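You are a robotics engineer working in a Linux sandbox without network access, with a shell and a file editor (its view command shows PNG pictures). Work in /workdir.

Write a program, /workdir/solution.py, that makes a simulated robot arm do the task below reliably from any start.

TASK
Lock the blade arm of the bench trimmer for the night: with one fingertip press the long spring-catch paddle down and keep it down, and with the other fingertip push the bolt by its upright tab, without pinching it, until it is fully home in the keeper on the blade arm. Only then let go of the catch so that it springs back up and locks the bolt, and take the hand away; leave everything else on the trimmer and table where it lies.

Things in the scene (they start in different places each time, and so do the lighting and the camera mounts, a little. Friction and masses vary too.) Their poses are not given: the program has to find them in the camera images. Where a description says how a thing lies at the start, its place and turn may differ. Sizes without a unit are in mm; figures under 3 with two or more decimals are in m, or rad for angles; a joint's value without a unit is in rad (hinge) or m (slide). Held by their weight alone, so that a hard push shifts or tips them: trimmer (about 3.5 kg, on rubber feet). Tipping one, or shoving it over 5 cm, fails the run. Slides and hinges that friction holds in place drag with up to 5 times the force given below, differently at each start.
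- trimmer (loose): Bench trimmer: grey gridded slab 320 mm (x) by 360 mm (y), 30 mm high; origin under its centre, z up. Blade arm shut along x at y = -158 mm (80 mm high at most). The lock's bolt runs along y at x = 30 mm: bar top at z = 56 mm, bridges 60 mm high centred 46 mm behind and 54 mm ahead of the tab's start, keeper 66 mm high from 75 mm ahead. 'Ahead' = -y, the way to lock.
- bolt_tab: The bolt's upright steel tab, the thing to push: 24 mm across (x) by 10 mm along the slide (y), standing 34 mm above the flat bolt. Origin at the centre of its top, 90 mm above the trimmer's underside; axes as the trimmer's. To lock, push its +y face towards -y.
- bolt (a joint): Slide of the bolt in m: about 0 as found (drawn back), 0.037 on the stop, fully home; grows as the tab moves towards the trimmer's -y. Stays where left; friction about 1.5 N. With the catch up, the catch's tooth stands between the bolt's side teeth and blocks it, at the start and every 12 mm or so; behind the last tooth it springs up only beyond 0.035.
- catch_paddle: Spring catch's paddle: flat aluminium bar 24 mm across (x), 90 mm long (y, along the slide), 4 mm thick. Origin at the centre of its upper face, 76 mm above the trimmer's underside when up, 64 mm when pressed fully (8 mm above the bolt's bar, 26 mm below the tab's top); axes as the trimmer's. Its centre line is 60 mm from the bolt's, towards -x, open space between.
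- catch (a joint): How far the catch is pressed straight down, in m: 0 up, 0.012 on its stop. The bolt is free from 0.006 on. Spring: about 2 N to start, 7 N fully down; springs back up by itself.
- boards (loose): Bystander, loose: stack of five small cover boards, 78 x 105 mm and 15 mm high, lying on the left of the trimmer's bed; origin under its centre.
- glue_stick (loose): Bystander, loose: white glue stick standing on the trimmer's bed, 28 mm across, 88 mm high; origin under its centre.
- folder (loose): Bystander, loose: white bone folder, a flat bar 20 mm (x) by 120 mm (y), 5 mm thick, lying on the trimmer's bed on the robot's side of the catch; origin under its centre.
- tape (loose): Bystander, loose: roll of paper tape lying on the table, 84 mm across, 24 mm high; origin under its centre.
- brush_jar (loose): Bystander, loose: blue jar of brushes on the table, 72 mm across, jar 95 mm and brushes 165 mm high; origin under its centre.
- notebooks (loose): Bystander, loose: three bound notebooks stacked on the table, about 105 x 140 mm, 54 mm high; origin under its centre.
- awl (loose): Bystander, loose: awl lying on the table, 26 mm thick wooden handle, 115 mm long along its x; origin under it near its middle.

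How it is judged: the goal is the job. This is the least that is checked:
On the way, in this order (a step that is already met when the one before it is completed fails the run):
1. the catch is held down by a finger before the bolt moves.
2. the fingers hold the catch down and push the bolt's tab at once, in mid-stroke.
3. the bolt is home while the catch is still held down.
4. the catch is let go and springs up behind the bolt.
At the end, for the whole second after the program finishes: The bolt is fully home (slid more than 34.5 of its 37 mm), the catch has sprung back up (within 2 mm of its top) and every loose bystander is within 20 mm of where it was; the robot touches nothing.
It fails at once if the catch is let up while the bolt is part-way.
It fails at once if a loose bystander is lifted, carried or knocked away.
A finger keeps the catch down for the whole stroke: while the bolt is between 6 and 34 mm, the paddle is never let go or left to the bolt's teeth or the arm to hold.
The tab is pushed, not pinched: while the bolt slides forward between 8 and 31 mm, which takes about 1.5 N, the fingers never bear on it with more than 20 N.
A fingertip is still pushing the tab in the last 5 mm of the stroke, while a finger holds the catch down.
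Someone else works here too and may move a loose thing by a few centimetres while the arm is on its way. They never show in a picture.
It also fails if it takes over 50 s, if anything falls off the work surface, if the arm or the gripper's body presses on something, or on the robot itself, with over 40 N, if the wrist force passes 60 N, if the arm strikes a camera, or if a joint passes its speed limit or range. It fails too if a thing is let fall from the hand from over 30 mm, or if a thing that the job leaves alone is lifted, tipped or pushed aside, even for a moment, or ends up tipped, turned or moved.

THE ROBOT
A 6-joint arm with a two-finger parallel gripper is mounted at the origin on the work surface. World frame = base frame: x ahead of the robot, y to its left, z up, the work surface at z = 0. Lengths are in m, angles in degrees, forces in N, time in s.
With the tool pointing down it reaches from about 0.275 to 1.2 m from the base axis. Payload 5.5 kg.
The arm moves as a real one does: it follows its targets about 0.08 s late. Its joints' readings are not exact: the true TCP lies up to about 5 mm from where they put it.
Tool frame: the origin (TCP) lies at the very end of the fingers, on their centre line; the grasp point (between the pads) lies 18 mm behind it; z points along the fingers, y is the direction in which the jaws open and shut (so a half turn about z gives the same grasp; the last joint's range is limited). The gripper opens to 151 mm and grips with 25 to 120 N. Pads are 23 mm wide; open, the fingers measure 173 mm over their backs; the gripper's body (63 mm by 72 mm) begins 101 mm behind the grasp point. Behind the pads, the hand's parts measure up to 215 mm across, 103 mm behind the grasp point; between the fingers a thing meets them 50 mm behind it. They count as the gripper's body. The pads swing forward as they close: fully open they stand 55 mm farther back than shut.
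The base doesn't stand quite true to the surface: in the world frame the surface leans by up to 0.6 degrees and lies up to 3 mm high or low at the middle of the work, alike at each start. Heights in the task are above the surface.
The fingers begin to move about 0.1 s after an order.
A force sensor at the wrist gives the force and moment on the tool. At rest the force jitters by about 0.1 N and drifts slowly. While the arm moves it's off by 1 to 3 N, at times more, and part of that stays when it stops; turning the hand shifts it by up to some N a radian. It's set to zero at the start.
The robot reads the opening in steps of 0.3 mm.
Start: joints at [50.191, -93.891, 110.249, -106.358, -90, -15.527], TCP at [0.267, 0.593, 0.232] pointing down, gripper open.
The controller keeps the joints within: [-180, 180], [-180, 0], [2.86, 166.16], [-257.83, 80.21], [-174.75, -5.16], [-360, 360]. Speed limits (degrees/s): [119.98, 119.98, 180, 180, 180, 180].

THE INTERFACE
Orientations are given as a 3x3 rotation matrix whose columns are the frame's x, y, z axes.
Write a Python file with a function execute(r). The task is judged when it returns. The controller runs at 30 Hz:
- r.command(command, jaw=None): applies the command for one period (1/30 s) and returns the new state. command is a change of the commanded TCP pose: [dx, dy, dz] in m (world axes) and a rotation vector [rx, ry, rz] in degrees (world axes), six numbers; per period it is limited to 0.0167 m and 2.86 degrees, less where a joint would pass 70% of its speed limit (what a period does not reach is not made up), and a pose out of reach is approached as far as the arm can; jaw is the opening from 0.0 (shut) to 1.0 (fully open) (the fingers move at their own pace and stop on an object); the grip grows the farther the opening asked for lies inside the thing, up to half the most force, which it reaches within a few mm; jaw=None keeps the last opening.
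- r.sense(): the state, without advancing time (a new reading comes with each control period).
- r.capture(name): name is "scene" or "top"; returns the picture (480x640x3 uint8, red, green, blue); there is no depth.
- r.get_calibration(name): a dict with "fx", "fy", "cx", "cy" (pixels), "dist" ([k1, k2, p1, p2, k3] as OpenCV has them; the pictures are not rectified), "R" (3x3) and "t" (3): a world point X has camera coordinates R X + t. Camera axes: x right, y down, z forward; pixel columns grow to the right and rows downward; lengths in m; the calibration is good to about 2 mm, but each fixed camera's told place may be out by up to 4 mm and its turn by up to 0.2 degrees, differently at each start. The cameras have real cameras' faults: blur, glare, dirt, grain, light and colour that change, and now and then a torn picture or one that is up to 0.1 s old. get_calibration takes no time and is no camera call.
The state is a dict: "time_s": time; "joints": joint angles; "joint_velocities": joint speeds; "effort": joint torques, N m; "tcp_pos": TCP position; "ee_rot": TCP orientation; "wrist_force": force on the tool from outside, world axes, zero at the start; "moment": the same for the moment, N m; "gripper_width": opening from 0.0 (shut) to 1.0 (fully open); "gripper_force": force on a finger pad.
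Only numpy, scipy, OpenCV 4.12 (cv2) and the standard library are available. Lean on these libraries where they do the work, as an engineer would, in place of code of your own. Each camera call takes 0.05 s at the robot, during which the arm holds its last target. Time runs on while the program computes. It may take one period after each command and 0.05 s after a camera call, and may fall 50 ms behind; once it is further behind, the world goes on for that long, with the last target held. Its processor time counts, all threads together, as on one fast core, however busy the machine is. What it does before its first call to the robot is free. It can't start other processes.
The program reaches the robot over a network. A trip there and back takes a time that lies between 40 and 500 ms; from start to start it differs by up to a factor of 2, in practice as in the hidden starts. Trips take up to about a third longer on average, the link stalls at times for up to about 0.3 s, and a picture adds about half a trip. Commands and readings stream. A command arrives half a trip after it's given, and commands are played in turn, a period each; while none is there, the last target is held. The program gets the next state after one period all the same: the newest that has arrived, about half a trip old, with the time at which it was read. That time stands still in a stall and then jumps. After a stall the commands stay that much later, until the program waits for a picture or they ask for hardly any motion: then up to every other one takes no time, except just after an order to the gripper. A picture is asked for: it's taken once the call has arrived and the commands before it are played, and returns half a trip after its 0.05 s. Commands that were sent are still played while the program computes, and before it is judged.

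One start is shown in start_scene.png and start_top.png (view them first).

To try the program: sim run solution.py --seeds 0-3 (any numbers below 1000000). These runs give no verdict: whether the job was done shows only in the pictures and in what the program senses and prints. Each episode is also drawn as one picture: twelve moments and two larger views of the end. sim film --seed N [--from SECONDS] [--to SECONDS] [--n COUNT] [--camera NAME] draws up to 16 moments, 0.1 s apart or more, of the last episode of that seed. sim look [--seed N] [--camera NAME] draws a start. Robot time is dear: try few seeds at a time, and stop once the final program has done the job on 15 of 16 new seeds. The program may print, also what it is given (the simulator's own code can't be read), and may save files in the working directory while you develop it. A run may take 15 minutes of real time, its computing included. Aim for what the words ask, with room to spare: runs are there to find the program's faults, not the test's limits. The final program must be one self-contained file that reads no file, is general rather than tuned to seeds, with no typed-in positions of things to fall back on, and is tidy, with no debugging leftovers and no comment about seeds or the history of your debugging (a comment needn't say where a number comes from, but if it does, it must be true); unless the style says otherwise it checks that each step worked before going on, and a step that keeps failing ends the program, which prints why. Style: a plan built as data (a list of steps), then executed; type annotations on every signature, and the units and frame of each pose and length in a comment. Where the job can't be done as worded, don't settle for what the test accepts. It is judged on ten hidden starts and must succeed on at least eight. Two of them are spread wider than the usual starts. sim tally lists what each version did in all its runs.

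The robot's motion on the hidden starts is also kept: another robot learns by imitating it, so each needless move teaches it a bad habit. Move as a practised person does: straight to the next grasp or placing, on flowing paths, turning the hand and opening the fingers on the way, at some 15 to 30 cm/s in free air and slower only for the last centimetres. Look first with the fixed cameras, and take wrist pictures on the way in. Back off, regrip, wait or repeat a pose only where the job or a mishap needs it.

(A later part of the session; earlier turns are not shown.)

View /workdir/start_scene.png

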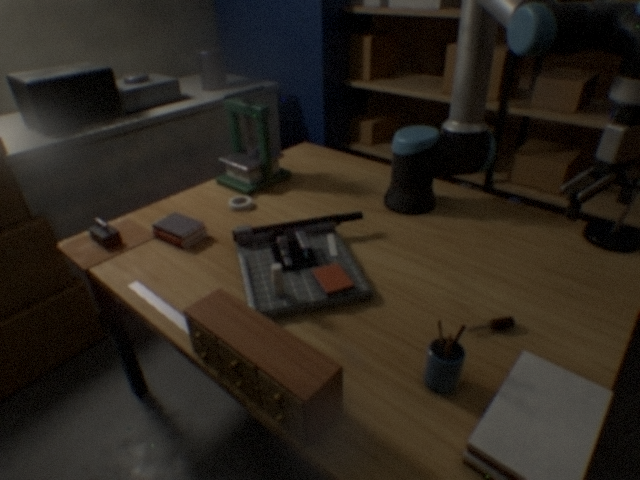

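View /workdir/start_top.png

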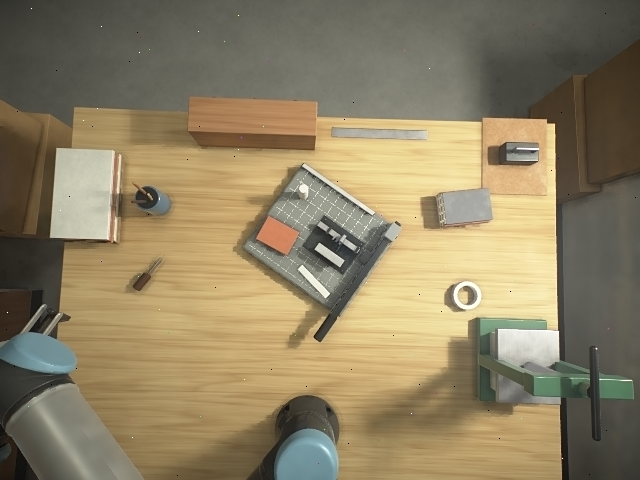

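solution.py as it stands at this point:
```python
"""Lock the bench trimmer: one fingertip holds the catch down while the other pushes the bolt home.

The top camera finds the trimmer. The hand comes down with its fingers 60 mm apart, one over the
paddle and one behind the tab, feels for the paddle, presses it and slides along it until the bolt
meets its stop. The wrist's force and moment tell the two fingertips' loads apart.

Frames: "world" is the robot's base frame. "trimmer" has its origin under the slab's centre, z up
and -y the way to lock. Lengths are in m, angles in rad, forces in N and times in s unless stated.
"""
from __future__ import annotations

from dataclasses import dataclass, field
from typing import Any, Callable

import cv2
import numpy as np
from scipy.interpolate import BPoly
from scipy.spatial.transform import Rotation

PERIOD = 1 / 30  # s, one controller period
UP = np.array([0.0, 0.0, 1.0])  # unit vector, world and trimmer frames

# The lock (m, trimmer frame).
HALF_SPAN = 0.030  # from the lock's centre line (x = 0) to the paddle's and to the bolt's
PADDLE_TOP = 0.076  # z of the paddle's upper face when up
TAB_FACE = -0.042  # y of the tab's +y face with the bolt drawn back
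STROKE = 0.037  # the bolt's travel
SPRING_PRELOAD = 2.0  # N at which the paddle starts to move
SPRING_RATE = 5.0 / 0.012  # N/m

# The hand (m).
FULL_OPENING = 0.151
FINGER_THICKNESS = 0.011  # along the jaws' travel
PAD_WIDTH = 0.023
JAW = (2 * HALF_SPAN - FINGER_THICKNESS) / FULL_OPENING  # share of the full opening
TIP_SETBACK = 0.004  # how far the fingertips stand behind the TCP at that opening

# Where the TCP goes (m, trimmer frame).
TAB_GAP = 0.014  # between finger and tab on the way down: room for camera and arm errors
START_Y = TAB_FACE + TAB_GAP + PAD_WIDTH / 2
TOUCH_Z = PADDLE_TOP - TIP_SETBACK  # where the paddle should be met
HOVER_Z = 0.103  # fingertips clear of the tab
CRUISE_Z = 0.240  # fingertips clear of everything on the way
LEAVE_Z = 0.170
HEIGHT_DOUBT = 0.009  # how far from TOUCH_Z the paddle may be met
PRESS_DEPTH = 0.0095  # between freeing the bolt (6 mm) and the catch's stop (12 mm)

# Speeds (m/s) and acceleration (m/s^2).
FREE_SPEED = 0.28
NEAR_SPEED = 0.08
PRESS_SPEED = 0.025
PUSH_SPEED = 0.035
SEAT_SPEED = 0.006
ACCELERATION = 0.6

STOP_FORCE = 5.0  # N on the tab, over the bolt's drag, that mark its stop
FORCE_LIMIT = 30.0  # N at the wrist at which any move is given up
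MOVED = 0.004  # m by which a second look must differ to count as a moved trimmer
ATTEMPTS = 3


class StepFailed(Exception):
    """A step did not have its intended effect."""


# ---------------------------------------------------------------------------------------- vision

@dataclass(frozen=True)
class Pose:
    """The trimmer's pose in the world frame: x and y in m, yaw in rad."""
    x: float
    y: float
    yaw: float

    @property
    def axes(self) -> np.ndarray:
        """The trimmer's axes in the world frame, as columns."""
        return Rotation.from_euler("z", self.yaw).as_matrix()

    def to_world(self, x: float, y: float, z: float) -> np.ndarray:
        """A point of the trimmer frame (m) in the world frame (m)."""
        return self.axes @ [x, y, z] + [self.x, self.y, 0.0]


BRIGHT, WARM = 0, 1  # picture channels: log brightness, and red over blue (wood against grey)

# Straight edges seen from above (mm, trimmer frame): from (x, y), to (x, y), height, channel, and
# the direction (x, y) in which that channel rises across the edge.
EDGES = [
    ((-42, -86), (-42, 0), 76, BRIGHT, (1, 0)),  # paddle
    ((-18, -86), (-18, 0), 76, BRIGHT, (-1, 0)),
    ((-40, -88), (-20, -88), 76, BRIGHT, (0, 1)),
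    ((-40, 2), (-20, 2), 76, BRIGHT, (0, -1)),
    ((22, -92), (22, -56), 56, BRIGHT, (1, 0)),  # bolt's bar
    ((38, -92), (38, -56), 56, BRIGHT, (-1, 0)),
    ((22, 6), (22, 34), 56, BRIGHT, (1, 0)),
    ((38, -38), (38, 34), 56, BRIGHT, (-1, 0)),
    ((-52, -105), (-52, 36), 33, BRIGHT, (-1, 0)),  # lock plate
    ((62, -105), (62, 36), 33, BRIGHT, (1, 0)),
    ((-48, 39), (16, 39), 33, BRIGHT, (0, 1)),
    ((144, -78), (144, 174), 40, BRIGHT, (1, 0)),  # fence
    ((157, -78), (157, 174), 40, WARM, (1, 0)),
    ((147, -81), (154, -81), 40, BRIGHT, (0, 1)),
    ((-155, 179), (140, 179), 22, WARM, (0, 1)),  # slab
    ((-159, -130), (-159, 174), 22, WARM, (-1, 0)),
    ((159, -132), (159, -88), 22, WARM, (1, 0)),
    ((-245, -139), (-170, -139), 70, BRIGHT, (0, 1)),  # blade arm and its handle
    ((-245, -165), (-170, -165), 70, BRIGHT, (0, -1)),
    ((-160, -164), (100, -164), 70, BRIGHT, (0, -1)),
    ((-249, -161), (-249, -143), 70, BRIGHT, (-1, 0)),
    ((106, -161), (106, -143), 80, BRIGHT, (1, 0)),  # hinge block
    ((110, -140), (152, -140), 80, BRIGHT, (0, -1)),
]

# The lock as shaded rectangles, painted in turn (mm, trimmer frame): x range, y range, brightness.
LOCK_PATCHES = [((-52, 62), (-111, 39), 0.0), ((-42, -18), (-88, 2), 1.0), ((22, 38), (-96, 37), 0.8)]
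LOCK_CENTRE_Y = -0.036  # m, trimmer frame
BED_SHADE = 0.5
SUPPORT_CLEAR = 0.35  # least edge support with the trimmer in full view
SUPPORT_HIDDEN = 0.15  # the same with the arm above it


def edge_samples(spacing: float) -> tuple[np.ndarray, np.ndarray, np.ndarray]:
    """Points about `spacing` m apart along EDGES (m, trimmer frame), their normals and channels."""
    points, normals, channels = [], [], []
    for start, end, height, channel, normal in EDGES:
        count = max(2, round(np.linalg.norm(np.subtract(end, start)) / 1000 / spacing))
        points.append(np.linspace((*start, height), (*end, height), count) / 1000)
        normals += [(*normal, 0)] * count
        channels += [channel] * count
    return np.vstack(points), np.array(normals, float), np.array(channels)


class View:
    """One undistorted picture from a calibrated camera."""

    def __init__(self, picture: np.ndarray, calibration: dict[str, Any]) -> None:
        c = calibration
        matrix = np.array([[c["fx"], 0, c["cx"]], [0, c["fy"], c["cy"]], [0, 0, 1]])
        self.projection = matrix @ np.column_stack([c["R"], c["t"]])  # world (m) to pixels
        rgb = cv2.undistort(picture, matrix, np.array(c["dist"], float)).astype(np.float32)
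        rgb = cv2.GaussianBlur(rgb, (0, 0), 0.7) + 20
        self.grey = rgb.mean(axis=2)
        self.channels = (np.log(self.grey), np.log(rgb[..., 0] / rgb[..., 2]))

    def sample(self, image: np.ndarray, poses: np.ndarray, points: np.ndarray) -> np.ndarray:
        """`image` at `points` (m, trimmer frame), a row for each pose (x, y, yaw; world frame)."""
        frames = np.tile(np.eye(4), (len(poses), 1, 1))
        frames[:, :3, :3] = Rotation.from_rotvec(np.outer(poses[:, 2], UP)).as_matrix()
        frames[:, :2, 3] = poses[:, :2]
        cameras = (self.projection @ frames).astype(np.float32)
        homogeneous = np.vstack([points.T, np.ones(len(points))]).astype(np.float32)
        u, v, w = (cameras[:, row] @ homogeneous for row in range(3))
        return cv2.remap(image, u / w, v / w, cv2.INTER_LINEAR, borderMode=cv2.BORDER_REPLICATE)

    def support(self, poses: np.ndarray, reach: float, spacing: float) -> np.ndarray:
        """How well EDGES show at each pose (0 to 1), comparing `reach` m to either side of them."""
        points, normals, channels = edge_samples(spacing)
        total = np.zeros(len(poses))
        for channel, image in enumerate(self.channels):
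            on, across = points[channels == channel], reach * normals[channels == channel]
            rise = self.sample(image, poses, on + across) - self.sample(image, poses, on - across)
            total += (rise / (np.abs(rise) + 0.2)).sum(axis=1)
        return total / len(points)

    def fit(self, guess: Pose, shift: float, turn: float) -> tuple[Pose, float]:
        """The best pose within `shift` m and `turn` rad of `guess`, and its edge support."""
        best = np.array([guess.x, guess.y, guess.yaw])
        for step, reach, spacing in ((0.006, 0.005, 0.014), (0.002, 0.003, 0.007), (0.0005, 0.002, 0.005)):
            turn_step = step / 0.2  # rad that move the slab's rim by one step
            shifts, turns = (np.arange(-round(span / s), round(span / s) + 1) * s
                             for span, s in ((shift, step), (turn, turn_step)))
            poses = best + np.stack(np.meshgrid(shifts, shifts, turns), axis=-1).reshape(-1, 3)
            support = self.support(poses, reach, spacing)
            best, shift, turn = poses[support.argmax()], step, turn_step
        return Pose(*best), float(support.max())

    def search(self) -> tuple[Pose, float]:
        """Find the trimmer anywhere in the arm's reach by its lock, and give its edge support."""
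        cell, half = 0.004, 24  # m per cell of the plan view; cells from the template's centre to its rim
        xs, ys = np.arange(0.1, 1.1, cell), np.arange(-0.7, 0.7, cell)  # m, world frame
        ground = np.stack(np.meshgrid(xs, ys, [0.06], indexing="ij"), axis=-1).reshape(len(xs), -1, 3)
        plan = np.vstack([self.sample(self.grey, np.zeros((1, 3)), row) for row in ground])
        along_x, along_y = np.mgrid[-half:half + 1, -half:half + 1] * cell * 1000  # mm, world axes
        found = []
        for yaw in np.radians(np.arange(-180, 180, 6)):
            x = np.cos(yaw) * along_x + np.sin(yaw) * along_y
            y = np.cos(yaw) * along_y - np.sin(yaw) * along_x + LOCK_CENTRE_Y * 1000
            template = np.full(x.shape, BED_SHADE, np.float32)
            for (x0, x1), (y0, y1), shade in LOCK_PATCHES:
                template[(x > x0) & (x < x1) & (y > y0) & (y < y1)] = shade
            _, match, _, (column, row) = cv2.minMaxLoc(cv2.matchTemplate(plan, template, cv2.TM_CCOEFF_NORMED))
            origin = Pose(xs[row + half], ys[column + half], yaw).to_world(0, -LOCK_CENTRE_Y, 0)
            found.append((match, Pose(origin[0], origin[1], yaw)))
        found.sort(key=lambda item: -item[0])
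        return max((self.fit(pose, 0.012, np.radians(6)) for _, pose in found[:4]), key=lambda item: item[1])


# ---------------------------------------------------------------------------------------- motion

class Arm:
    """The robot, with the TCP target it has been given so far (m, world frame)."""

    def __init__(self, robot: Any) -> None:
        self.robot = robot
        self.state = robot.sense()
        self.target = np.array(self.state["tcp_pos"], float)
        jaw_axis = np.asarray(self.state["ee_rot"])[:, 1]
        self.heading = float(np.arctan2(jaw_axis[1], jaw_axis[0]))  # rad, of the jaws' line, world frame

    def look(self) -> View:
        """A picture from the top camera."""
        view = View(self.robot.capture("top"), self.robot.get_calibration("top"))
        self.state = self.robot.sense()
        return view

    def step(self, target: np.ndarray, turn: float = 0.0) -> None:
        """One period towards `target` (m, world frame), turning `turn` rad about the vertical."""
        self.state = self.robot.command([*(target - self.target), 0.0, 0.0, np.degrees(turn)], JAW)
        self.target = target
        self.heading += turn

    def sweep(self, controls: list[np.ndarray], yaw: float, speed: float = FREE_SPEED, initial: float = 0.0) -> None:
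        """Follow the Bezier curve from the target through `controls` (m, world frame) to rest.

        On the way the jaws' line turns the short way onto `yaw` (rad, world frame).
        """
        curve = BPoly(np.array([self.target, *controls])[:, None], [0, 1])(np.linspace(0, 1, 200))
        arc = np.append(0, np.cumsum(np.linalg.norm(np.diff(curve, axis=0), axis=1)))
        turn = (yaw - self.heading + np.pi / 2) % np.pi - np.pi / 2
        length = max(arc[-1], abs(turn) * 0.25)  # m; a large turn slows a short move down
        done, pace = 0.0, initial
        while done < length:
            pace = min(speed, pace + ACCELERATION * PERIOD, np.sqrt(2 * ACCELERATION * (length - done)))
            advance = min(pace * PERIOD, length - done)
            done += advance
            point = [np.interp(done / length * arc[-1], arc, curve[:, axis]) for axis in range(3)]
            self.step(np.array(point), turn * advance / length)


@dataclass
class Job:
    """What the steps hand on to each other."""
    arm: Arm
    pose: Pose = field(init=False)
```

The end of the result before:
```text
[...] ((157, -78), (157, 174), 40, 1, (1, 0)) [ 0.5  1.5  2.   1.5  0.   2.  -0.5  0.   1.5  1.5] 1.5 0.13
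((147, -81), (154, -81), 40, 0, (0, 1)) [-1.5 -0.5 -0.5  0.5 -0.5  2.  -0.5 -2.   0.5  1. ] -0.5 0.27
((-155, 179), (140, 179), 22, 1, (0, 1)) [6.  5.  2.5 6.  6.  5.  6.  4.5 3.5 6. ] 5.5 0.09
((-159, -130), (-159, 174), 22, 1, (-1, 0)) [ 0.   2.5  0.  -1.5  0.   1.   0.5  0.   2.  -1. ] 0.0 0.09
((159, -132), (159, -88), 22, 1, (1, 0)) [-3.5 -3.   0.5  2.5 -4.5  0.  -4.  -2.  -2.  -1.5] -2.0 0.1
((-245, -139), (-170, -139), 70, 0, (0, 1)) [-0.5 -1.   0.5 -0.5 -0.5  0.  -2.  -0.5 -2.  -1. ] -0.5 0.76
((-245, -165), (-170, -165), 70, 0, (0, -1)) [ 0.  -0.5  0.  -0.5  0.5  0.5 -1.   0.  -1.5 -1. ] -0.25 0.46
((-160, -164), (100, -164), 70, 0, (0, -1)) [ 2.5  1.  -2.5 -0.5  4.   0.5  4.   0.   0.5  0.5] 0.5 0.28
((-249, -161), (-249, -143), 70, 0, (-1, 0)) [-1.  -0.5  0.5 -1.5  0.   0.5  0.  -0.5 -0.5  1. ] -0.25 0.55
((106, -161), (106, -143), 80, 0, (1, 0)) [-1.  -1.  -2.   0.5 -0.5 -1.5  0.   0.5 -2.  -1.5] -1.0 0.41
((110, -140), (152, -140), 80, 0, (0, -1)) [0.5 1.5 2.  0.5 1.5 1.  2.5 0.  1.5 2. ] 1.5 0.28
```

```bash
cd /workdir; sed -i 's/((-155, 179), (140, 179), 22/((-155, 183), (140, 183), 22/; s/((144, -78), (144, 174)/((145, -78), (145, 174)/; s/((157, -78), (157, 174)/((158, -78), (158, 174)/' solution.py
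cp solution.py head.py
cat > tail0.py <<'E'
def execute(r):
    cv2.setNumThreads(1)
    arm=Arm(r); pose,s=arm.look().search(); print(pose,s)
    g=pose.to_world(0,START_Y,HOVER_Z); mid=(arm.target+g)/2; mid[2]=CRUISE_Z
    arm.sweep([mid,pose.to_world(0,START_Y,CRUISE_Z),g],pose.yaw)
    print(arm.look().fit(pose,.06,.26))
    z=arm.state['wrist_force'].copy(); A=pose.axes
    F=lambda: A.T@(arm.state['wrist_force']-z)
    z0=None
    while True:
        v=.06 if arm.target[2]>TOUCH_Z+HEIGHT_DOUBT else PRESS_SPEED
        arm.step(arm.target-UP*v*PERIOD)
        if z0 is None and F()[2]>1.8 and arm.target[2]<TOUCH_Z+HEIGHT_DOUBT: z0=arm.state['tcp_pos'][2]+.0005
        if z0 and arm.target[2]<z0-PRESS_DEPTH: break
        if arm.target[2]<.055: return
    print('z0',z0)
    for i in range(10): arm.step(arm.target)
    d=0;fs=[]
    while d<.065:
        v=PUSH_SPEED if d<.042 else SEAT_SPEED
        d+=v*PERIOD; arm.step(arm.target-A[:,1]*v*PERIOD); fs.append(F()[1])
        if d>.042 and fs[-1]>np.median(fs[25:36])+6: break
    for i in range(12): arm.step(arm.target)
    for i in range(3): arm.step(arm.target+A[:,1]*.001)
    for i in range(15): arm.step(arm.target+UP*.001)
    arm.sweep([arm.target+UP*.08],pose.yaw,initial=.03)
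    LOG['pose']=(pose.x,pose.y,pose.yaw)
E
cat > wrap.py <<'E'

import pickle as _pk, time as _t
LOG={'log':[],'pics':[]}
class _R:
    def __init__(s,r): s.r=r; s.c=np.array(r.sense()['tcp_pos'],float)
    def sense(s): return s.r.sense()
    def get_calibration(s,n): LOG['ctop']=s.r.get_calibration(n); return LOG['ctop']
    def capture(s,n): p=s.r.capture(n); LOG['pics'].append(p); return p
    def command(s,c,jaw=None):
        st=s.r.command(c,jaw); s.c=s.c+np.array(c[:3]); LOG['log'].append((s.c,st)); return st
_ex=execute
def execute(r):
    LOG['log']=[];LOG['pics']=[]
    try: _ex(_R(r))
    finally:
        n=f'data/r{_t.time_ns()}.pk'; print(n); _pk.dump(LOG,open(n,'wb'))
E
cat head.py tail0.py wrap.py > t.py; sim run t.py --seeds 0-1
cat > show.py <<'E'
import sys,pickle,numpy as np,solution as S
np.set_printoptions(precision=2,suppress=True,linewidth=170,floatmode='fixed')
d=pickle.load(open(sys.argv[1],'rb'));p=S.View(d['pics'][0],d['ctop']).search()[0];A=p.axes;o=np.array([p.x,p.y,0])
for c,s in d['log']:
    if c[2]<.104: print('%.2f'%s['time_s'],((c-o)@A*1e3)[1:],(s['tcp_pos']-o)@A*1e3,s['wrist_force']@A,s['moment']@A*[1,1,100],'%.1f %.1f'%(s['gripper_width']*151,s['gripper_force']))
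E
python3 show.py $(ls data/r*|head -1)
```

```text
seed 0: ran (12.35 s, 0.19 s of it while the program computed)
  peaks (forces smoothed over 0.04 s; joint_speed as a share of its limit): {'wrist_N': 16.59, 'joint_speed': 0.27}
  printed:
    Pose(x=np.float64(0.6322532137171867), y=np.float64(-0.08341129817108053), yaw=np.float64(-0.8702580409572782)) 0.4750106666661516
    (Pose(x=np.float64(0.6317532137171867), y=np.float64(-0.08291129817108053), yaw=np.float64(-0.8702580409572782)), 0.18942113465900662)
    z0 0.07426701830944812
    data/r1799221517302945566.pk
seed 1: ran (11.67 s, 0.12 s of it while the program computed)
  peaks (forces smoothed over 0.04 s; joint_speed as a share of its limit): {'wrist_N': 31.15, 'joint_speed': 0.28}
  printed:
    Pose(x=np.float64(0.6148574808492717), y=np.float64(0.020387636475134294), yaw=np.float64(0.4813790204786391)) 0.433728519874283
    (Pose(x=np.float64(0.6143574808492718), y=np.float64(0.019387636475134293), yaw=np.float64(0.4788790204786391)), 0.21230923777391136)
    z0 0.07333166354593586
    data/r1799221515332974117.pk
seed 0 drawn, picture: /workdir/pics/film_12_0.png
seed 1 drawn, picture: /workdir/pics/film_12_1.png
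2 run
3.28 [-16.49 103.63] [ -0.32 -12.97 124.65] [ 1.14 -0.50 -1.12] [-0.17  0.00 -1.19] 49.0 0.0
3.32 [-16.50 103.00] [ -0.28 -14.39 119.46] [ 0.48 -0.18 -1.23] [-0.12  0.01 -0.82] 49.0 0.0
3.58 [-16.50 101.00] [ -0.19 -16.37 102.78] [ 0.87  0.57 -0.41] [ 0.02 -0.00 -1.21] 49.0 0.0
3.62 [-16.50  99.00] [ -0.11 -16.43 102.83] [ 1.15  0.51 -0.21] [ 0.02  0.00 -2.03] 49.0 0.0
3.65 [-16.50  97.00] [ -0.06 -16.46 102.89] [ 0.95  0.52 -0.22] [ 0.02 -0.00 -0.72] 49.0 0.0
3.67 [-16.50  95.00] [ -0.04 -16.48 102.91] [0.74 0.53 0.10] [ 0.04  0.04 -0.97] 49.0 0.0
3.71 [-16.50  93.00] [  0.06 -16.56 102.66] [1.07 0.58 1.08] [ 0.03 -0.00 -1.21] 49.0 0.0
3.74 [-16.50  91.00] [  0.19 -16.67 101.71] [1.30 0.44 1.03] [ 0.01 -0.01 -0.52] 49.0 0.0
3.77 [-16.50  89.00] [  0.21 -16.69 100.16] [1.07 0.71 0.43] [ 0.01 -0.01 -1.48] 49.0 0.0
3.81 [-16.50  87.00] [  0.17 -16.65  98.28] [0.68 0.61 0.03] [ 0.03  0.00 -1.05] 49.0 0.0
3.85 [-16.50  85.00] [  0.10 -16.58  95.77] [ 0.96  0.71 -0.25] [ 0.03  0.01 -1.07] 49.0 0.0
3.88 [-16.50  83.00] [  0.06 -16.55  93.74] [0.62 0.44 0.01] [ 0.04  0.01 -1.32] 49.0 0.0
3.92 [-16.50  81.00] [  0.03 -16.53  91.71] [ 0.43  0.93 -0.23] [ 0.03  0.01 -0.93] 49.0 0.0
3.95 [-16.50  79.00] [  0.02 -16.52  89.69] [ 0.27  0.51 -0.54] [ 0.02  0.01 -0.36] 49.0 0.0
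3.98 [-16.50  78.17] [  0.02 -16.51  87.68] [ 0.58  0.80 -0.00] [ 0.03  0.01 -1.00] 49.0 0.0
4.02 [-16.50  77.33] [  0.01 -16.51  85.67] [ 0.52  0.72 -0.19] [ 0.03  0.01 -1.10] 49.0 0.0
4.05 [-16.50  76.50] [  0.01 -16.51  83.66] [0.80 0.88 0.02] [ 0.03  0.01 -0.65] 49.0 0.0
4.08 [-16.50  75.67] [  0.01 -16.51  82.16] [ 0.85  0.73 -0.23] [ 0.02 -0.01 -0.52] 49.0 0.0
4.11 [-16.50  74.83] [ -0.04 -16.47  80.34] [ 1.20  0.45 -1.05] [ 0.01 -0.00 -1.27] 49.0 0.0
4.15 [-16.50  74.00] [ -0.14 -16.38  78.67] [ 0.73  0.39 -0.41] [ 0.04  0.02 -0.50] 49.0 0.0
4.18 [-16.50  73.17] [ -0.12 -16.39  77.72] [ 0.63  0.42 -0.11] [ 0.03  0.01 -0.58] 49.0 0.0
4.22 [-16.50  72.33] [ -0.08 -16.43  76.88] [0.55 0.23 0.01] [ 0.02  0.00 -0.28] 49.0 0.0
4.25 [-16.50  71.50] [ -0.05 -16.46  76.08] [ 0.54  0.23 -0.10] [ 0.02 -0.00 -0.17] 49.0 0.0
4.28 [-16.50  70.67] [ -0.03 -16.48  75.27] [ 0.71  0.59 -0.10] [ 0.02  0.00 -1.24] 49.0 0.0
4.32 [-16.50  69.83] [ -0.01 -16.49  74.45] [0.80 0.38 0.04] [ 0.02  0.01 -0.29] 49.0 0.0
4.34 [-16.50  69.00] [ -0.01 -16.50  73.84] [0.61 0.48 0.07] [ 0.03  0.01 -0.91] 49.0 0.0
4.38 [-16.50  68.17] [  0.01 -16.51  72.83] [0.32 1.19 1.64] [ 0.19  0.20 -2.14] 49.0 0.7
4.41 [-16.50  67.33] [  0.02 -16.52  72.23] [-0.07  1.21  2.11] [ 0.23  0.26 -2.82] 49.0 0.9
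4.44 [-16.50  66.50] [  0.02 -16.53  71.41] [-0.17  1.00  2.15] [ 0.25  0.30 -2.68] 49.0 1.0
4.48 [-16.50  65.67] [  0.03 -16.53  70.40] [-0.22  1.23  2.51] [ 0.30  0.37 -2.84] 49.0 1.2
4.51 [-16.50  64.83] [  0.03 -16.54  69.78] [-0.22  1.25  2.73] [ 0.33  0.42 -3.50] 49.0 1.3
4.54 [-16.50  64.00] [  0.04 -16.54  68.96] [-0.31  1.32  3.03] [ 0.37  0.47 -4.39] 49.0 1.5
4.58 [-16.50  63.17] [  0.04 -16.55  67.94] [-0.38  1.34  3.64] [ 0.40  0.53 -4.56] 49.0 1.7
4.62 [-16.50  63.17] [  0.05 -16.55  67.12] [-0.55  1.51  3.86] [ 0.45  0.59 -4.79] 49.0 1.9
4.65 [-16.50  63.17] [  0.05 -16.56  66.30] [-0.72  1.30  4.32] [ 0.48  0.64 -4.47] 49.0 2.0
4.67 [-16.50  63.17] [  0.06 -16.56  65.69] [-0.93  1.51  4.22] [ 0.52  0.68 -4.36] 49.0 2.2
4.72 [-16.50  63.17] [  0.06 -16.57  64.66] [-0.79  1.87  4.65] [ 0.54  0.74 -6.03] 49.0 2.4
4.75 [-16.50  63.17] [  0.04 -16.56  63.97] [-0.29  1.62  4.51] [ 0.38  0.59 -3.85] 49.0 2.5
4.78 [-16.50  63.17] [  0.04 -16.56  63.58] [-0.41  1.64  4.71] [ 0.42  0.61 -4.63] 49.0 2.5
4.82 [-16.50  63.17] [  0.04 -16.57  63.43] [-0.49  1.97  4.96] [ 0.51  0.69 -4.90] 49.0 2.6
4.85 [-16.50  63.17] [  0.06 -16.57  63.37] [-0.64  1.98  5.18] [ 0.57  0.75 -5.34] 49.0 2.6
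4.88 [-16.50  63.17] [  0.06 -16.57  63.36] [-0.94  2.05  5.12] [ 0.60  0.79 -6.46] 49.0 2.6
4.92 [-16.50  63.17] [  0.07 -16.57  63.36] [-0.82  2.04  5.22] [ 0.60  0.80 -6.07] 49.0 2.6
4.94 [-17.67  63.17] [  0.07 -16.58  63.37] [-0.71  2.12  5.34] [ 0.61  0.82 -6.71] 49.0 2.6
4.97 [-18.83  63.17] [  0.07 -16.58  63.37] [-1.07  2.05  5.36] [ 0.63  0.83 -6.19] 49.0 2.6
5.01 [-20.00  63.17] [  0.07 -16.58  63.38] [-1.03  2.28  5.23] [ 0.61  0.83 -7.05] 49.0 2.6
5.05 [-21.17  63.17] [  0.07 -16.58  63.38] [-1.04  2.27  5.37] [ 0.64  0.83 -6.12] 49.0 2.6
5.08 [-22.33  63.17] [  0.06 -16.74  63.36] [-0.82  5.80  5.68] [  1.87   0.75 -13.95] 49.0 2.6
5.12 [-23.50  63.17] [  0.05 -17.12  63.27] [0.27 6.70 5.36] [  2.32   0.34 -15.98] 49.0 2.6
5.14 [-24.67  63.17] [  0.06 -17.68  63.23] [0.55 6.38 5.54] [  2.29   0.25 -15.91] 49.0 2.6
5.18 [-25.83  63.17] [  0.10 -18.96  63.23] [0.58 6.44 5.70] [  2.24   0.22 -15.23] 49.0 2.6
5.21 [-27.00  63.17] [  0.11 -19.80  63.23] [0.74 6.26 5.38] [  2.23   0.20 -15.45] 49.0 2.6
5.24 [-28.17  63.17] [  0.13 -20.96  63.24] [0.75 6.63 5.11] [  2.23   0.19 -15.85] 49.0 2.6
5.28 [-29.33  63.17] [  0.14 -22.42  63.24] [0.48 6.30 5.04] [  2.22   0.18 -15.52] 49.0 2.6
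5.32 [-30.50  63.17] [  0.14 -23.59  63.24] [0.49 6.31 5.61] [  2.22   0.17 -15.24] 49.0 2.6
5.34 [-31.67  63.17] [  0.14 -24.47  63.25] [0.42 6.20 5.27] [  2.22   0.17 -15.50] 49.0 2.6
5.38 [-32.83  63.17] [  0.14 -25.94  63.24] [0.39 6.15 5.19] [  2.23   0.17 -15.89] 49.0 2.6
5.42 [-34.00  63.17] [  0.14 -27.10  63.24] [0.60 6.05 5.07] [  2.23   0.17 -15.98] 49.0 2.6
5.45 [-35.17  63.17] [  0.14 -28.27  63.24] [0.48 6.05 5.20] [  2.23   0.17 -15.95] 49.0 2.6
5.47 [-36.33  63.17] [  0.14 -29.14  63.24] [0.42 6.21 5.23] [  2.23   0.17 -15.46] 49.0 2.6
5.51 [-37.50  63.17] [  0.14 -30.31  63.24] [0.58 6.15 5.38] [  2.24   0.17 -15.50] 49.0 2.6
5.54 [-38.67  63.17] [  0.14 -31.48  63.24] [1.02 6.08 5.57] [  2.23   0.17 -16.49] 49.0 2.6
5.58 [-39.83  63.17] [  0.14 -32.93  63.24] [0.65 6.32 5.32] [  2.24   0.18 -15.64] 49.0 2.6
5.62 [-41.00  63.17] [  0.14 -34.10  63.24] [0.45 6.56 5.24] [  2.24   0.18 -15.74] 49.0 2.6
5.64 [-42.17  63.17] [  0.14 -34.98  63.24] [0.71 6.24 5.09] [  2.24   0.18 -15.48] 49.0 2.6
5.68 [-43.33  63.17] [  0.13 -36.28  63.19] [0.34 9.52 7.16] [ 3.40  0.18 -5.33] 49.0 4.3
5.72 [-44.50  63.17] [  0.15 -37.37  63.19] [-0.20  9.76  7.39] [ 3.47  0.29 -5.86] 49.0 4.3
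5.74 [-45.67  63.17] [  0.15 -38.22  63.20] [-0.09  9.86  7.70] [ 3.48  0.31 -5.84] 49.0 4.3
5.78 [-46.83  63.17] [  0.15 -39.67  63.21] [0.06 9.52 7.58] [ 3.47  0.33 -5.78] 49.0 4.3
5.82 [-48.00  63.17] [  0.15 -40.84  63.21] [-0.26  9.60  7.56] [ 3.46  0.33 -5.72] 49.0 4.3
5.85 [-49.17  63.17] [  0.16 -42.00  63.22] [-0.23  9.61  7.90] [ 3.46  0.36 -5.53] 49.0 4.3
5.88 [-50.33  63.17] [  0.16 -43.17  63.22] [-0.31  9.71  7.84] [ 3.46  0.38 -5.52] 49.0 4.3
5.92 [-51.50  63.17] [  0.16 -44.34  63.23] [-0.48  9.82  7.88] [ 3.46  0.38 -5.35] 49.0 4.3
5.95 [-52.67  63.17] [  0.16 -45.51  63.23] [-0.57  9.92  7.88] [ 3.46  0.40 -5.89] 49.0 4.3
5.98 [-53.83  63.17] [  0.16 -46.68  63.24] [-1.08  9.68  8.18] [ 3.47  0.41 -5.15] 49.0 4.3
6.01 [-55.00  63.17] [  0.16 -47.56  63.24] [-0.58  9.73  8.37] [ 3.46  0.43 -6.12] 49.0 4.3
6.05 [-56.17  63.17] [  0.16 -49.03  63.25] [-0.34  9.39  8.66] [ 3.46  0.44 -6.09] 49.0 4.3
6.08 [-57.33  63.17] [  0.16 -49.90  63.25] [-0.43  9.26  8.82] [ 3.45  0.46 -6.05] 49.0 4.3
6.12 [-58.50  63.17] [  0.16 -51.37  63.26] [-0.37  9.75  8.50] [ 3.46  0.47 -6.26] 49.0 4.3
6.15 [-58.70  63.17] [  0.16 -52.54  63.26] [-0.50  9.72  8.59] [ 3.46  0.49 -5.90] 49.0 4.3
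6.18 [-58.90  63.17] [  0.17 -53.71  63.27] [-0.69  9.62  8.83] [ 3.46  0.51 -6.12] 49.0 4.3
6.21 [-59.10  63.17] [  0.17 -54.59  63.27] [-0.75  9.82  8.98] [ 3.46  0.51 -5.91] 49.0 4.3
6.24 [-59.30  63.17] [  0.17 -55.76  63.28] [-0.72  9.88  9.12] [ 3.46  0.52 -6.09] 49.0 4.3
6.28 [-59.50  63.17] [  0.17 -57.07  63.29] [-0.85  8.91  8.50] [ 3.28  0.56 -6.99] 49.0 4.2
6.32 [-59.70  63.17] [  0.17 -57.74  63.29] [-1.00  9.12  8.42] [ 3.30  0.55 -6.83] 49.0 4.2
6.35 [-59.90  63.17] [  0.17 -58.14  63.29] [-0.83  9.22  8.18] [ 3.34  0.48 -6.31] 49.0 4.2
6.38 [-60.10  63.17] [  0.17 -58.41  63.28] [-0.84  9.54  8.56] [ 3.36  0.50 -6.12] 49.0 4.2
6.42 [-60.30  63.17] [  0.17 -58.63  63.28] [-0.72  9.48  8.75] [ 3.37  0.49 -6.67] 49.0 4.2
6.45 [-60.50  63.17] [  0.17 -58.83  63.29] [-0.71  9.43  8.68] [ 3.37  0.49 -6.99] 49.0 4.2
6.48 [-60.70  63.17] [  0.17 -59.03  63.29] [-0.60  9.43  8.61] [ 3.38  0.51 -6.87] 49.0 4.2
6.51 [-60.90  63.17] [  0.17 -59.17  63.29] [-0.54  9.27  8.75] [ 3.37  0.51 -7.13] 49.0 4.2
6.54 [-61.10  63.17] [  0.17 -59.37  63.29] [-0.71  9.54  8.69] [ 3.37  0.51 -6.59] 49.0 4.2
6.58 [-61.30  63.17] [  0.17 -59.61  63.29] [-0.69  9.44  8.81] [ 3.37  0.52 -6.72] 49.0 4.2
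6.62 [-61.50  63.17] [  0.17 -59.81  63.29] [-0.64  9.44  8.68] [ 3.37  0.51 -7.15] 49.0 4.2
6.64 [-61.70  63.17] [  0.17 -59.96  63.29] [-0.67  9.40  8.81] [ 3.37  0.52 -7.08] 49.0 4.2
6.67 [-61.90  63.17] [  0.17 -60.16  63.29] [-0.65  9.33  8.75] [ 3.37  0.52 -6.92] 49.0 4.2
6.72 [-62.10  63.17] [  0.17 -60.41  63.29] [-0.65  9.28  8.47] [ 3.37  0.49 -7.81] 49.0 4.2
6.75 [-62.30  63.17] [  0.17 -60.60  63.29] [-0.38  9.43  8.72] [ 3.37  0.48 -7.41] 49.0 4.2
6.78 [-62.50  63.17] [  0.17 -60.80  63.29] [-0.60  9.43  8.68] [ 3.37  0.49 -6.97] 49.0 4.2
6.81 [-62.70  63.17] [  0.17 -60.95  63.29] [-0.35  9.52  8.53] [ 3.38  0.50 -7.14] 49.0 4.2
6.84 [-62.90  63.17] [  0.17 -61.16  63.29] [-0.61  9.56  8.54] [ 3.38  0.49 -6.98] 49.0 4.2
6.88 [-63.10  63.17] [  0.17 -61.40  63.29] [-0.36  9.56  8.73] [ 3.37  0.50 -7.48] 49.0 4.2
6.91 [-63.30  63.17] [  0.17 -61.56  63.29] [-0.60  9.42  8.76] [ 3.37  0.50 -7.33] 49.0 4.2
6.94 [-63.50  63.17] [  0.17 -61.76  63.29] [-0.31  9.52  8.75] [ 3.38  0.50 -7.43] 49.0 4.2
6.97 [-63.70  63.17] [  0.17 -61.96  63.29] [-0.61  9.52  8.87] [ 3.37  0.50 -6.93] 49.0 4.2
7.01 [-63.90  63.17] [  0.17 -62.16  63.29] [-0.51  9.23  8.82] [ 3.37  0.51 -7.23] 49.0 4.2
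7.04 [-64.10  63.17] [  0.17 -62.36  63.29] [-0.33  9.39  8.81] [ 3.37  0.51 -7.28] 49.0 4.2
7.08 [-64.30  63.17] [  0.17 -62.56  63.29] [-0.48  9.34  9.08] [ 3.38  0.51 -7.30] 49.0 4.2
7.12 [-64.50  63.17] [  0.17 -62.81  63.29] [-0.52  9.60  8.79] [ 3.37  0.46 -7.78] 49.0 4.2
7.15 [-64.70  63.17] [  0.17 -63.00  63.29] [-0.41  9.41  8.83] [ 3.37  0.47 -6.77] 49.0 4.2
7.18 [-64.90  63.17] [  0.17 -63.20  63.29] [-0.74  9.35  8.57] [ 3.37  0.48 -6.42] 49.0 4.2
7.21 [-65.10  63.17] [  0.17 -63.36  63.29] [-0.66  9.22  8.72] [ 3.37  0.49 -6.82] 49.0 4.2
7.25 [-65.30  63.17] [  0.17 -63.61  63.29] [-0.68  9.35  8.77] [ 3.38  0.50 -7.19] 49.0 4.2
7.28 [-65.50  63.17] [  0.17 -63.76  63.29] [-0.59  9.08  8.63] [ 3.38  0.49 -7.01] 49.0 4.2
7.32 [-65.70  63.17] [  0.17 -64.01  63.29] [-0.71  9.18  8.97] [ 3.38  0.49 -7.08] 49.0 4.2
7.35 [-65.90  63.17] [  0.17 -64.21  63.29] [-0.88  9.22  8.84] [ 3.37  0.49 -7.01] 49.0 4.2
7.38 [-66.10  63.17] [  0.17 -64.36  63.29] [-0.70  9.37  8.88] [ 3.38  0.50 -7.25] 49.0 4.2
7.42 [-66.30  63.17] [  0.17 -64.61  63.29] [-0.83  9.28  8.79] [ 3.38  0.50 -7.18] 49.0 4.2
7.44 [-66.50  63.17] [  0.17 -64.76  63.30] [-0.87  9.35  9.01] [ 3.37  0.51 -6.37] 49.0 4.2
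7.47 [-66.70  63.17] [  0.18 -64.96  63.30] [-0.61  9.28  8.73] [ 3.37  0.48 -6.92] 49.0 4.2
7.52 [-66.90  63.17] [  0.17 -65.20  63.29] [-0.75  9.44  8.90] [ 3.38  0.47 -6.31] 49.0 4.2
7.55 [-67.10  63.17] [  0.18 -65.41  63.29] [-0.72  9.30  8.75] [ 3.38  0.47 -7.59] 49.0 4.2
7.58 [-67.30  63.17] [  0.17 -65.56  63.29] [-0.69  9.32  8.84] [ 3.38  0.48 -6.85] 49.0 4.2
7.61 [-67.50  63.17] [  0.17 -65.76  63.29] [-0.67  9.50  8.77] [ 3.38  0.48 -6.06] 49.0 4.2
7.64 [-67.70  63.17] [  0.18 -65.96  63.29] [-0.74  9.28  8.84] [ 3.38  0.48 -6.91] 49.0 4.2
7.67 [-67.90  63.17] [  0.18 -66.16  63.30] [-0.61  9.19  8.87] [ 3.37  0.49 -6.71] 49.0 4.2
7.72 [-68.10  63.17] [  0.18 -66.41  63.29] [-0.52  9.30  9.06] [ 3.38  0.49 -7.04] 49.0 4.2
7.75 [-68.30  63.17] [  0.18 -66.61  63.29] [-0.74  9.05  9.13] [ 3.38  0.49 -6.88] 49.0 4.2
7.78 [-68.50  63.17] [  0.18 -66.76  63.30] [-0.50  9.25  9.03] [ 3.38  0.50 -7.44] 49.0 4.2
7.82 [-68.70  63.17] [  0.17 -67.01  63.29] [-0.67  9.33  9.31] [ 3.38  0.49 -6.99] 49.0 4.2
7.85 [-68.90  63.17] [  0.18 -67.21  63.30] [-0.48  9.48  8.68] [ 3.38  0.45 -7.48] 49.0 4.2
7.88 [-69.10  63.17] [  0.18 -67.41  63.29] [-0.47  9.26  8.81] [ 3.38  0.46 -6.99] 49.0 4.2
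7.91 [-69.30  63.17] [  0.18 -67.55  63.29] [-0.42  9.13  8.81] [ 3.37  0.46 -6.98] 49.0 4.2
7.94 [-69.50  63.17] [  0.18 -67.76  63.29] [-0.43  9.11  8.96] [ 3.38  0.47 -7.19] 49.0 4.2
7.97 [-69.70  63.17] [  0.18 -67.96  63.29] [-0.35  9.12  8.93] [ 3.38  0.47 -6.84] 49.0 4.2
8.01 [-69.90  63.17] [  0.18 -68.16  63.29] [-0.51  9.29  9.00] [ 3.37  0.47 -7.24] 49.0 4.2
8.05 [-70.10  63.17] [  0.18 -68.41  63.29] [-0.47  9.44  8.89] [ 3.39  0.48 -7.18] 49.0 4.2
8.08 [-70.30  63.17] [  0.18 -68.61  63.29] [-0.51  9.19  9.10] [ 3.38  0.48 -7.05] 49.0 4.2
8.12 [-70.50  63.17] [  0.18 -68.81  63.30] [-0.58  9.26  9.17] [ 3.38  0.48 -6.56] 49.0 4.2
8.15 [-70.70  63.17] [  0.18 -69.01  63.30] [-0.45  9.18  9.10] [ 3.38  0.48 -7.71] 49.0 4.2
8.18 [-70.90  63.17] [  0.18 -69.16  63.30] [-0.45  9.37  9.18] [ 3.38  0.49 -6.74] 49.0 4.2
8.22 [-71.10  63.17] [  0.18 -69.41  63.30] [-0.35  9.39  8.77] [ 3.37  0.48 -8.05] 49.0 4.2
8.25 [-71.30  63.17] [  0.18 -69.61  63.29] [-0.47  9.33  8.75] [ 3.39  0.44 -7.55] 49.0 4.2
8.28 [-71.50  63.17] [  0.18 -69.76  63.29] [-0.63  9.40  8.84] [ 3.38  0.45 -6.97] 49.0 4.2
8.31 [-71.70  63.17] [  0.18 -69.96  63.29] [-0.49  9.44  9.06] [ 3.38  0.47 -7.03] 49.0 4.2
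8.35 [-71.90  63.17] [  0.18 -70.21  63.30] [-0.56  9.25  8.91] [ 3.38  0.46 -6.78] 49.0 4.2
8.38 [-72.10  63.17] [  0.18 -70.41  63.30] [-0.54  9.26  9.10] [ 3.38  0.47 -6.13] 49.0 4.2
8.41 [-72.30  63.17] [  0.18 -70.56  63.30] [-0.46  9.32  8.96] [ 3.39  0.47 -7.51] 49.0 4.2
8.44 [-72.50  63.17] [  0.18 -70.76  63.30] [-0.58  9.44  8.87] [ 3.37  0.47 -6.92] 49.0 4.2
8.47 [-72.70  63.17] [  0.18 -70.96  63.30] [-0.46  9.25  8.78] [ 3.38  0.47 -7.41] 49.0 4.2
8.51 [-72.90  63.17] [  0.18 -71.16  63.30] [-0.75  9.65  9.54] [ 3.64  0.51 -3.94] 49.0 4.7
8.54 [-73.10  63.17] [  0.18 -71.26  63.28] [-1.02 12.67 11.02] [4.58 0.57 3.74] 49.0 5.8
8.58 [-73.30  63.17] [  0.19 -71.33  63.25] [-1.49 14.93 12.76] [5.41 0.70 7.69] 49.0 6.7
8.61 [-73.50  63.17] [  0.19 -71.37  63.23] [-1.76 16.33 13.82] [ 5.94  0.78 11.62] 49.0 7.3
8.65 [-73.50  63.17] [  0.20 -71.45  63.22] [-2.20 18.14 15.24] [ 6.65  0.89 19.32] 49.0 8.5
8.68 [-73.50  63.17] [  0.20 -71.51  63.20] [-2.53 19.94 16.44] [ 7.28  0.97 24.68] 49.0 9.3
8.71 [-73.50  63.17] [  0.20 -71.56  63.19] [-2.82 21.13 17.33] [ 7.80  1.04 28.08] 49.0 9.9
8.75 [-73.50  63.17] [  0.21 -71.63  63.17] [-3.03 23.25 18.86] [ 8.56  1.13 35.02] 49.0 10.9
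8.78 [-73.50  63.17] [  0.21 -71.66  63.15] [-3.33 23.94 19.30] [ 8.81  1.17 38.39] 49.0 11.5
8.82 [-73.50  63.17] [  0.22 -71.67  63.15] [-3.63 24.43 20.08] [ 9.00  1.23 39.00] 49.0 11.6
8.84 [-73.50  63.17] [  0.22 -71.67  63.15] [-3.46 24.54 20.01] [ 9.01  1.24 38.78] 49.0 11.6
8.88 [-73.50  63.17] [  0.22 -71.67  63.15] [-3.51 24.49 19.93] [ 8.98  1.24 38.22] 49.0 11.5
8.91 [-73.50  63.17] [  0.22 -71.67  63.15] [-3.50 24.41 19.68] [ 8.96  1.23 38.07] 49.0 11.5
8.95 [-73.50  63.17] [  0.22 -71.67  63.15] [-3.39 24.38 19.74] [ 8.94  1.23 37.80] 49.0 11.5
8.97 [-73.50  63.17] [  0.22 -71.67  63.15] [-3.55 24.44 19.61] [ 8.94  1.22 37.90] 49.0 11.5
9.01 [-73.50  63.17] [  0.22 -71.67  63.15] [-3.56 24.34 19.70] [ 8.93  1.23 37.49] 49.0 11.4
9.05 [-72.50  63.17] [  0.22 -71.67  63.15] [-3.47 24.32 19.68] [ 8.91  1.22 37.70] 49.0 11.4
9.08 [-71.50  63.17] [  0.22 -71.67  63.15] [-3.46 24.37 19.70] [ 8.92  1.23 37.47] 49.0 11.4
9.12 [-70.50  63.17] [  0.22 -71.67  63.15] [-3.44 24.26 19.65] [ 8.92  1.22 37.45] 49.0 11.4
9.14 [-70.50  64.17] [  0.22 -71.67  63.15] [-3.28 24.36 19.70] [ 8.92  1.23 37.39] 49.0 11.4
9.18 [-70.50  65.17] [  0.26 -71.47  63.17] [-2.89 20.55 17.97] [ 7.59  1.12 33.83] 49.0 10.3
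9.22 [-70.50  66.17] [  0.25 -71.28  63.24] [-1.73 13.25 13.02] [ 4.78  0.84 26.34] 49.0 8.0
9.24 [-70.50  67.17] [  0.24 -71.10  63.32] [-0.65  7.04  8.45] [ 2.35  0.54 24.37] 49.0 6.3
9.28 [-70.50  68.17] [  0.21 -70.92  63.51] [ 1.58 -0.25  1.12] [-0.51 -0.12 24.17] 49.0 4.4
9.32 [-70.50  69.17] [  0.18 -70.83  64.16] [ 1.74 -1.47  1.59] [-0.94 -0.18 22.78] 49.0 3.8
9.35 [-70.50  70.17] [  0.19 -70.83  64.99] [ 1.32 -1.82  1.67] [-0.93 -0.11 22.38] 49.0 3.6
9.38 [-70.50  71.17] [  0.19 -70.83  65.91] [ 1.01 -1.34  1.45] [-0.82 -0.10 20.65] 49.0 3.4
9.42 [-70.50  72.17] [  0.20 -70.83  66.88] [ 1.42 -1.29  1.15] [-0.80 -0.11 19.97] 49.0 3.1
9.44 [-70.50  73.17] [  0.20 -70.82  67.62] [ 1.23 -1.28  1.49] [-0.74 -0.12 16.99] 49.0 2.8
9.48 [-70.50  74.17] [  0.19 -70.82  68.86] [ 1.49 -1.19  1.18] [-0.67 -0.14 14.18] 49.0 2.4
9.52 [-70.50  75.17] [  0.19 -70.81  69.85] [ 1.37 -1.02  1.34] [-0.61 -0.17 11.99] 49.0 2.0
9.54 [-70.50  76.17] [  0.19 -70.81  70.60] [ 1.53 -0.85  1.30] [-0.58 -0.17  9.75] 49.0 1.7
9.58 [-70.50  77.17] [  0.19 -70.79  71.84] [ 1.34 -0.47  1.61] [-0.49 -0.17  6.30] 49.0 1.2
9.61 [-70.50  78.17] [  0.19 -70.79  72.59] [ 1.23 -0.48  1.46] [-0.46 -0.17  3.26] 49.0 0.9
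9.64 [-70.50  79.83] [  0.18 -70.77  73.58] [ 1.13 -0.65  1.15] [-0.38 -0.17  2.54] 49.0 0.6
9.68 [-70.50  82.17] [  0.12 -70.67  74.76] [0.83 0.33 0.01] [ 0.03  0.00 -1.10] 49.0 0.0
9.72 [-70.50  85.17] [  0.05 -70.57  75.66] [0.79 0.49 0.12] [ 0.04  0.01 -1.37] 49.0 0.0
9.75 [-70.50  88.83] [  0.01 -70.53  76.62] [0.71 0.55 0.39] [ 0.03 -0.01 -0.91] 49.0 0.0
9.78 [-70.50  93.17] [ -0.02 -70.49  77.70] [ 0.53  0.26 -0.23] [ 0.02  0.01 -0.27] 49.0 0.0
9.82 [-70.50  98.17] [ -0.09 -70.42  79.11] [ 0.79  0.33 -0.49] [ 0.02  0.00 -1.17] 49.0 0.0
9.84 [-70.50 103.83] [ -0.14 -70.37  80.51] [ 0.52  0.33 -0.69] [ 0.04  0.01 -1.39] 49.0 0.0
```

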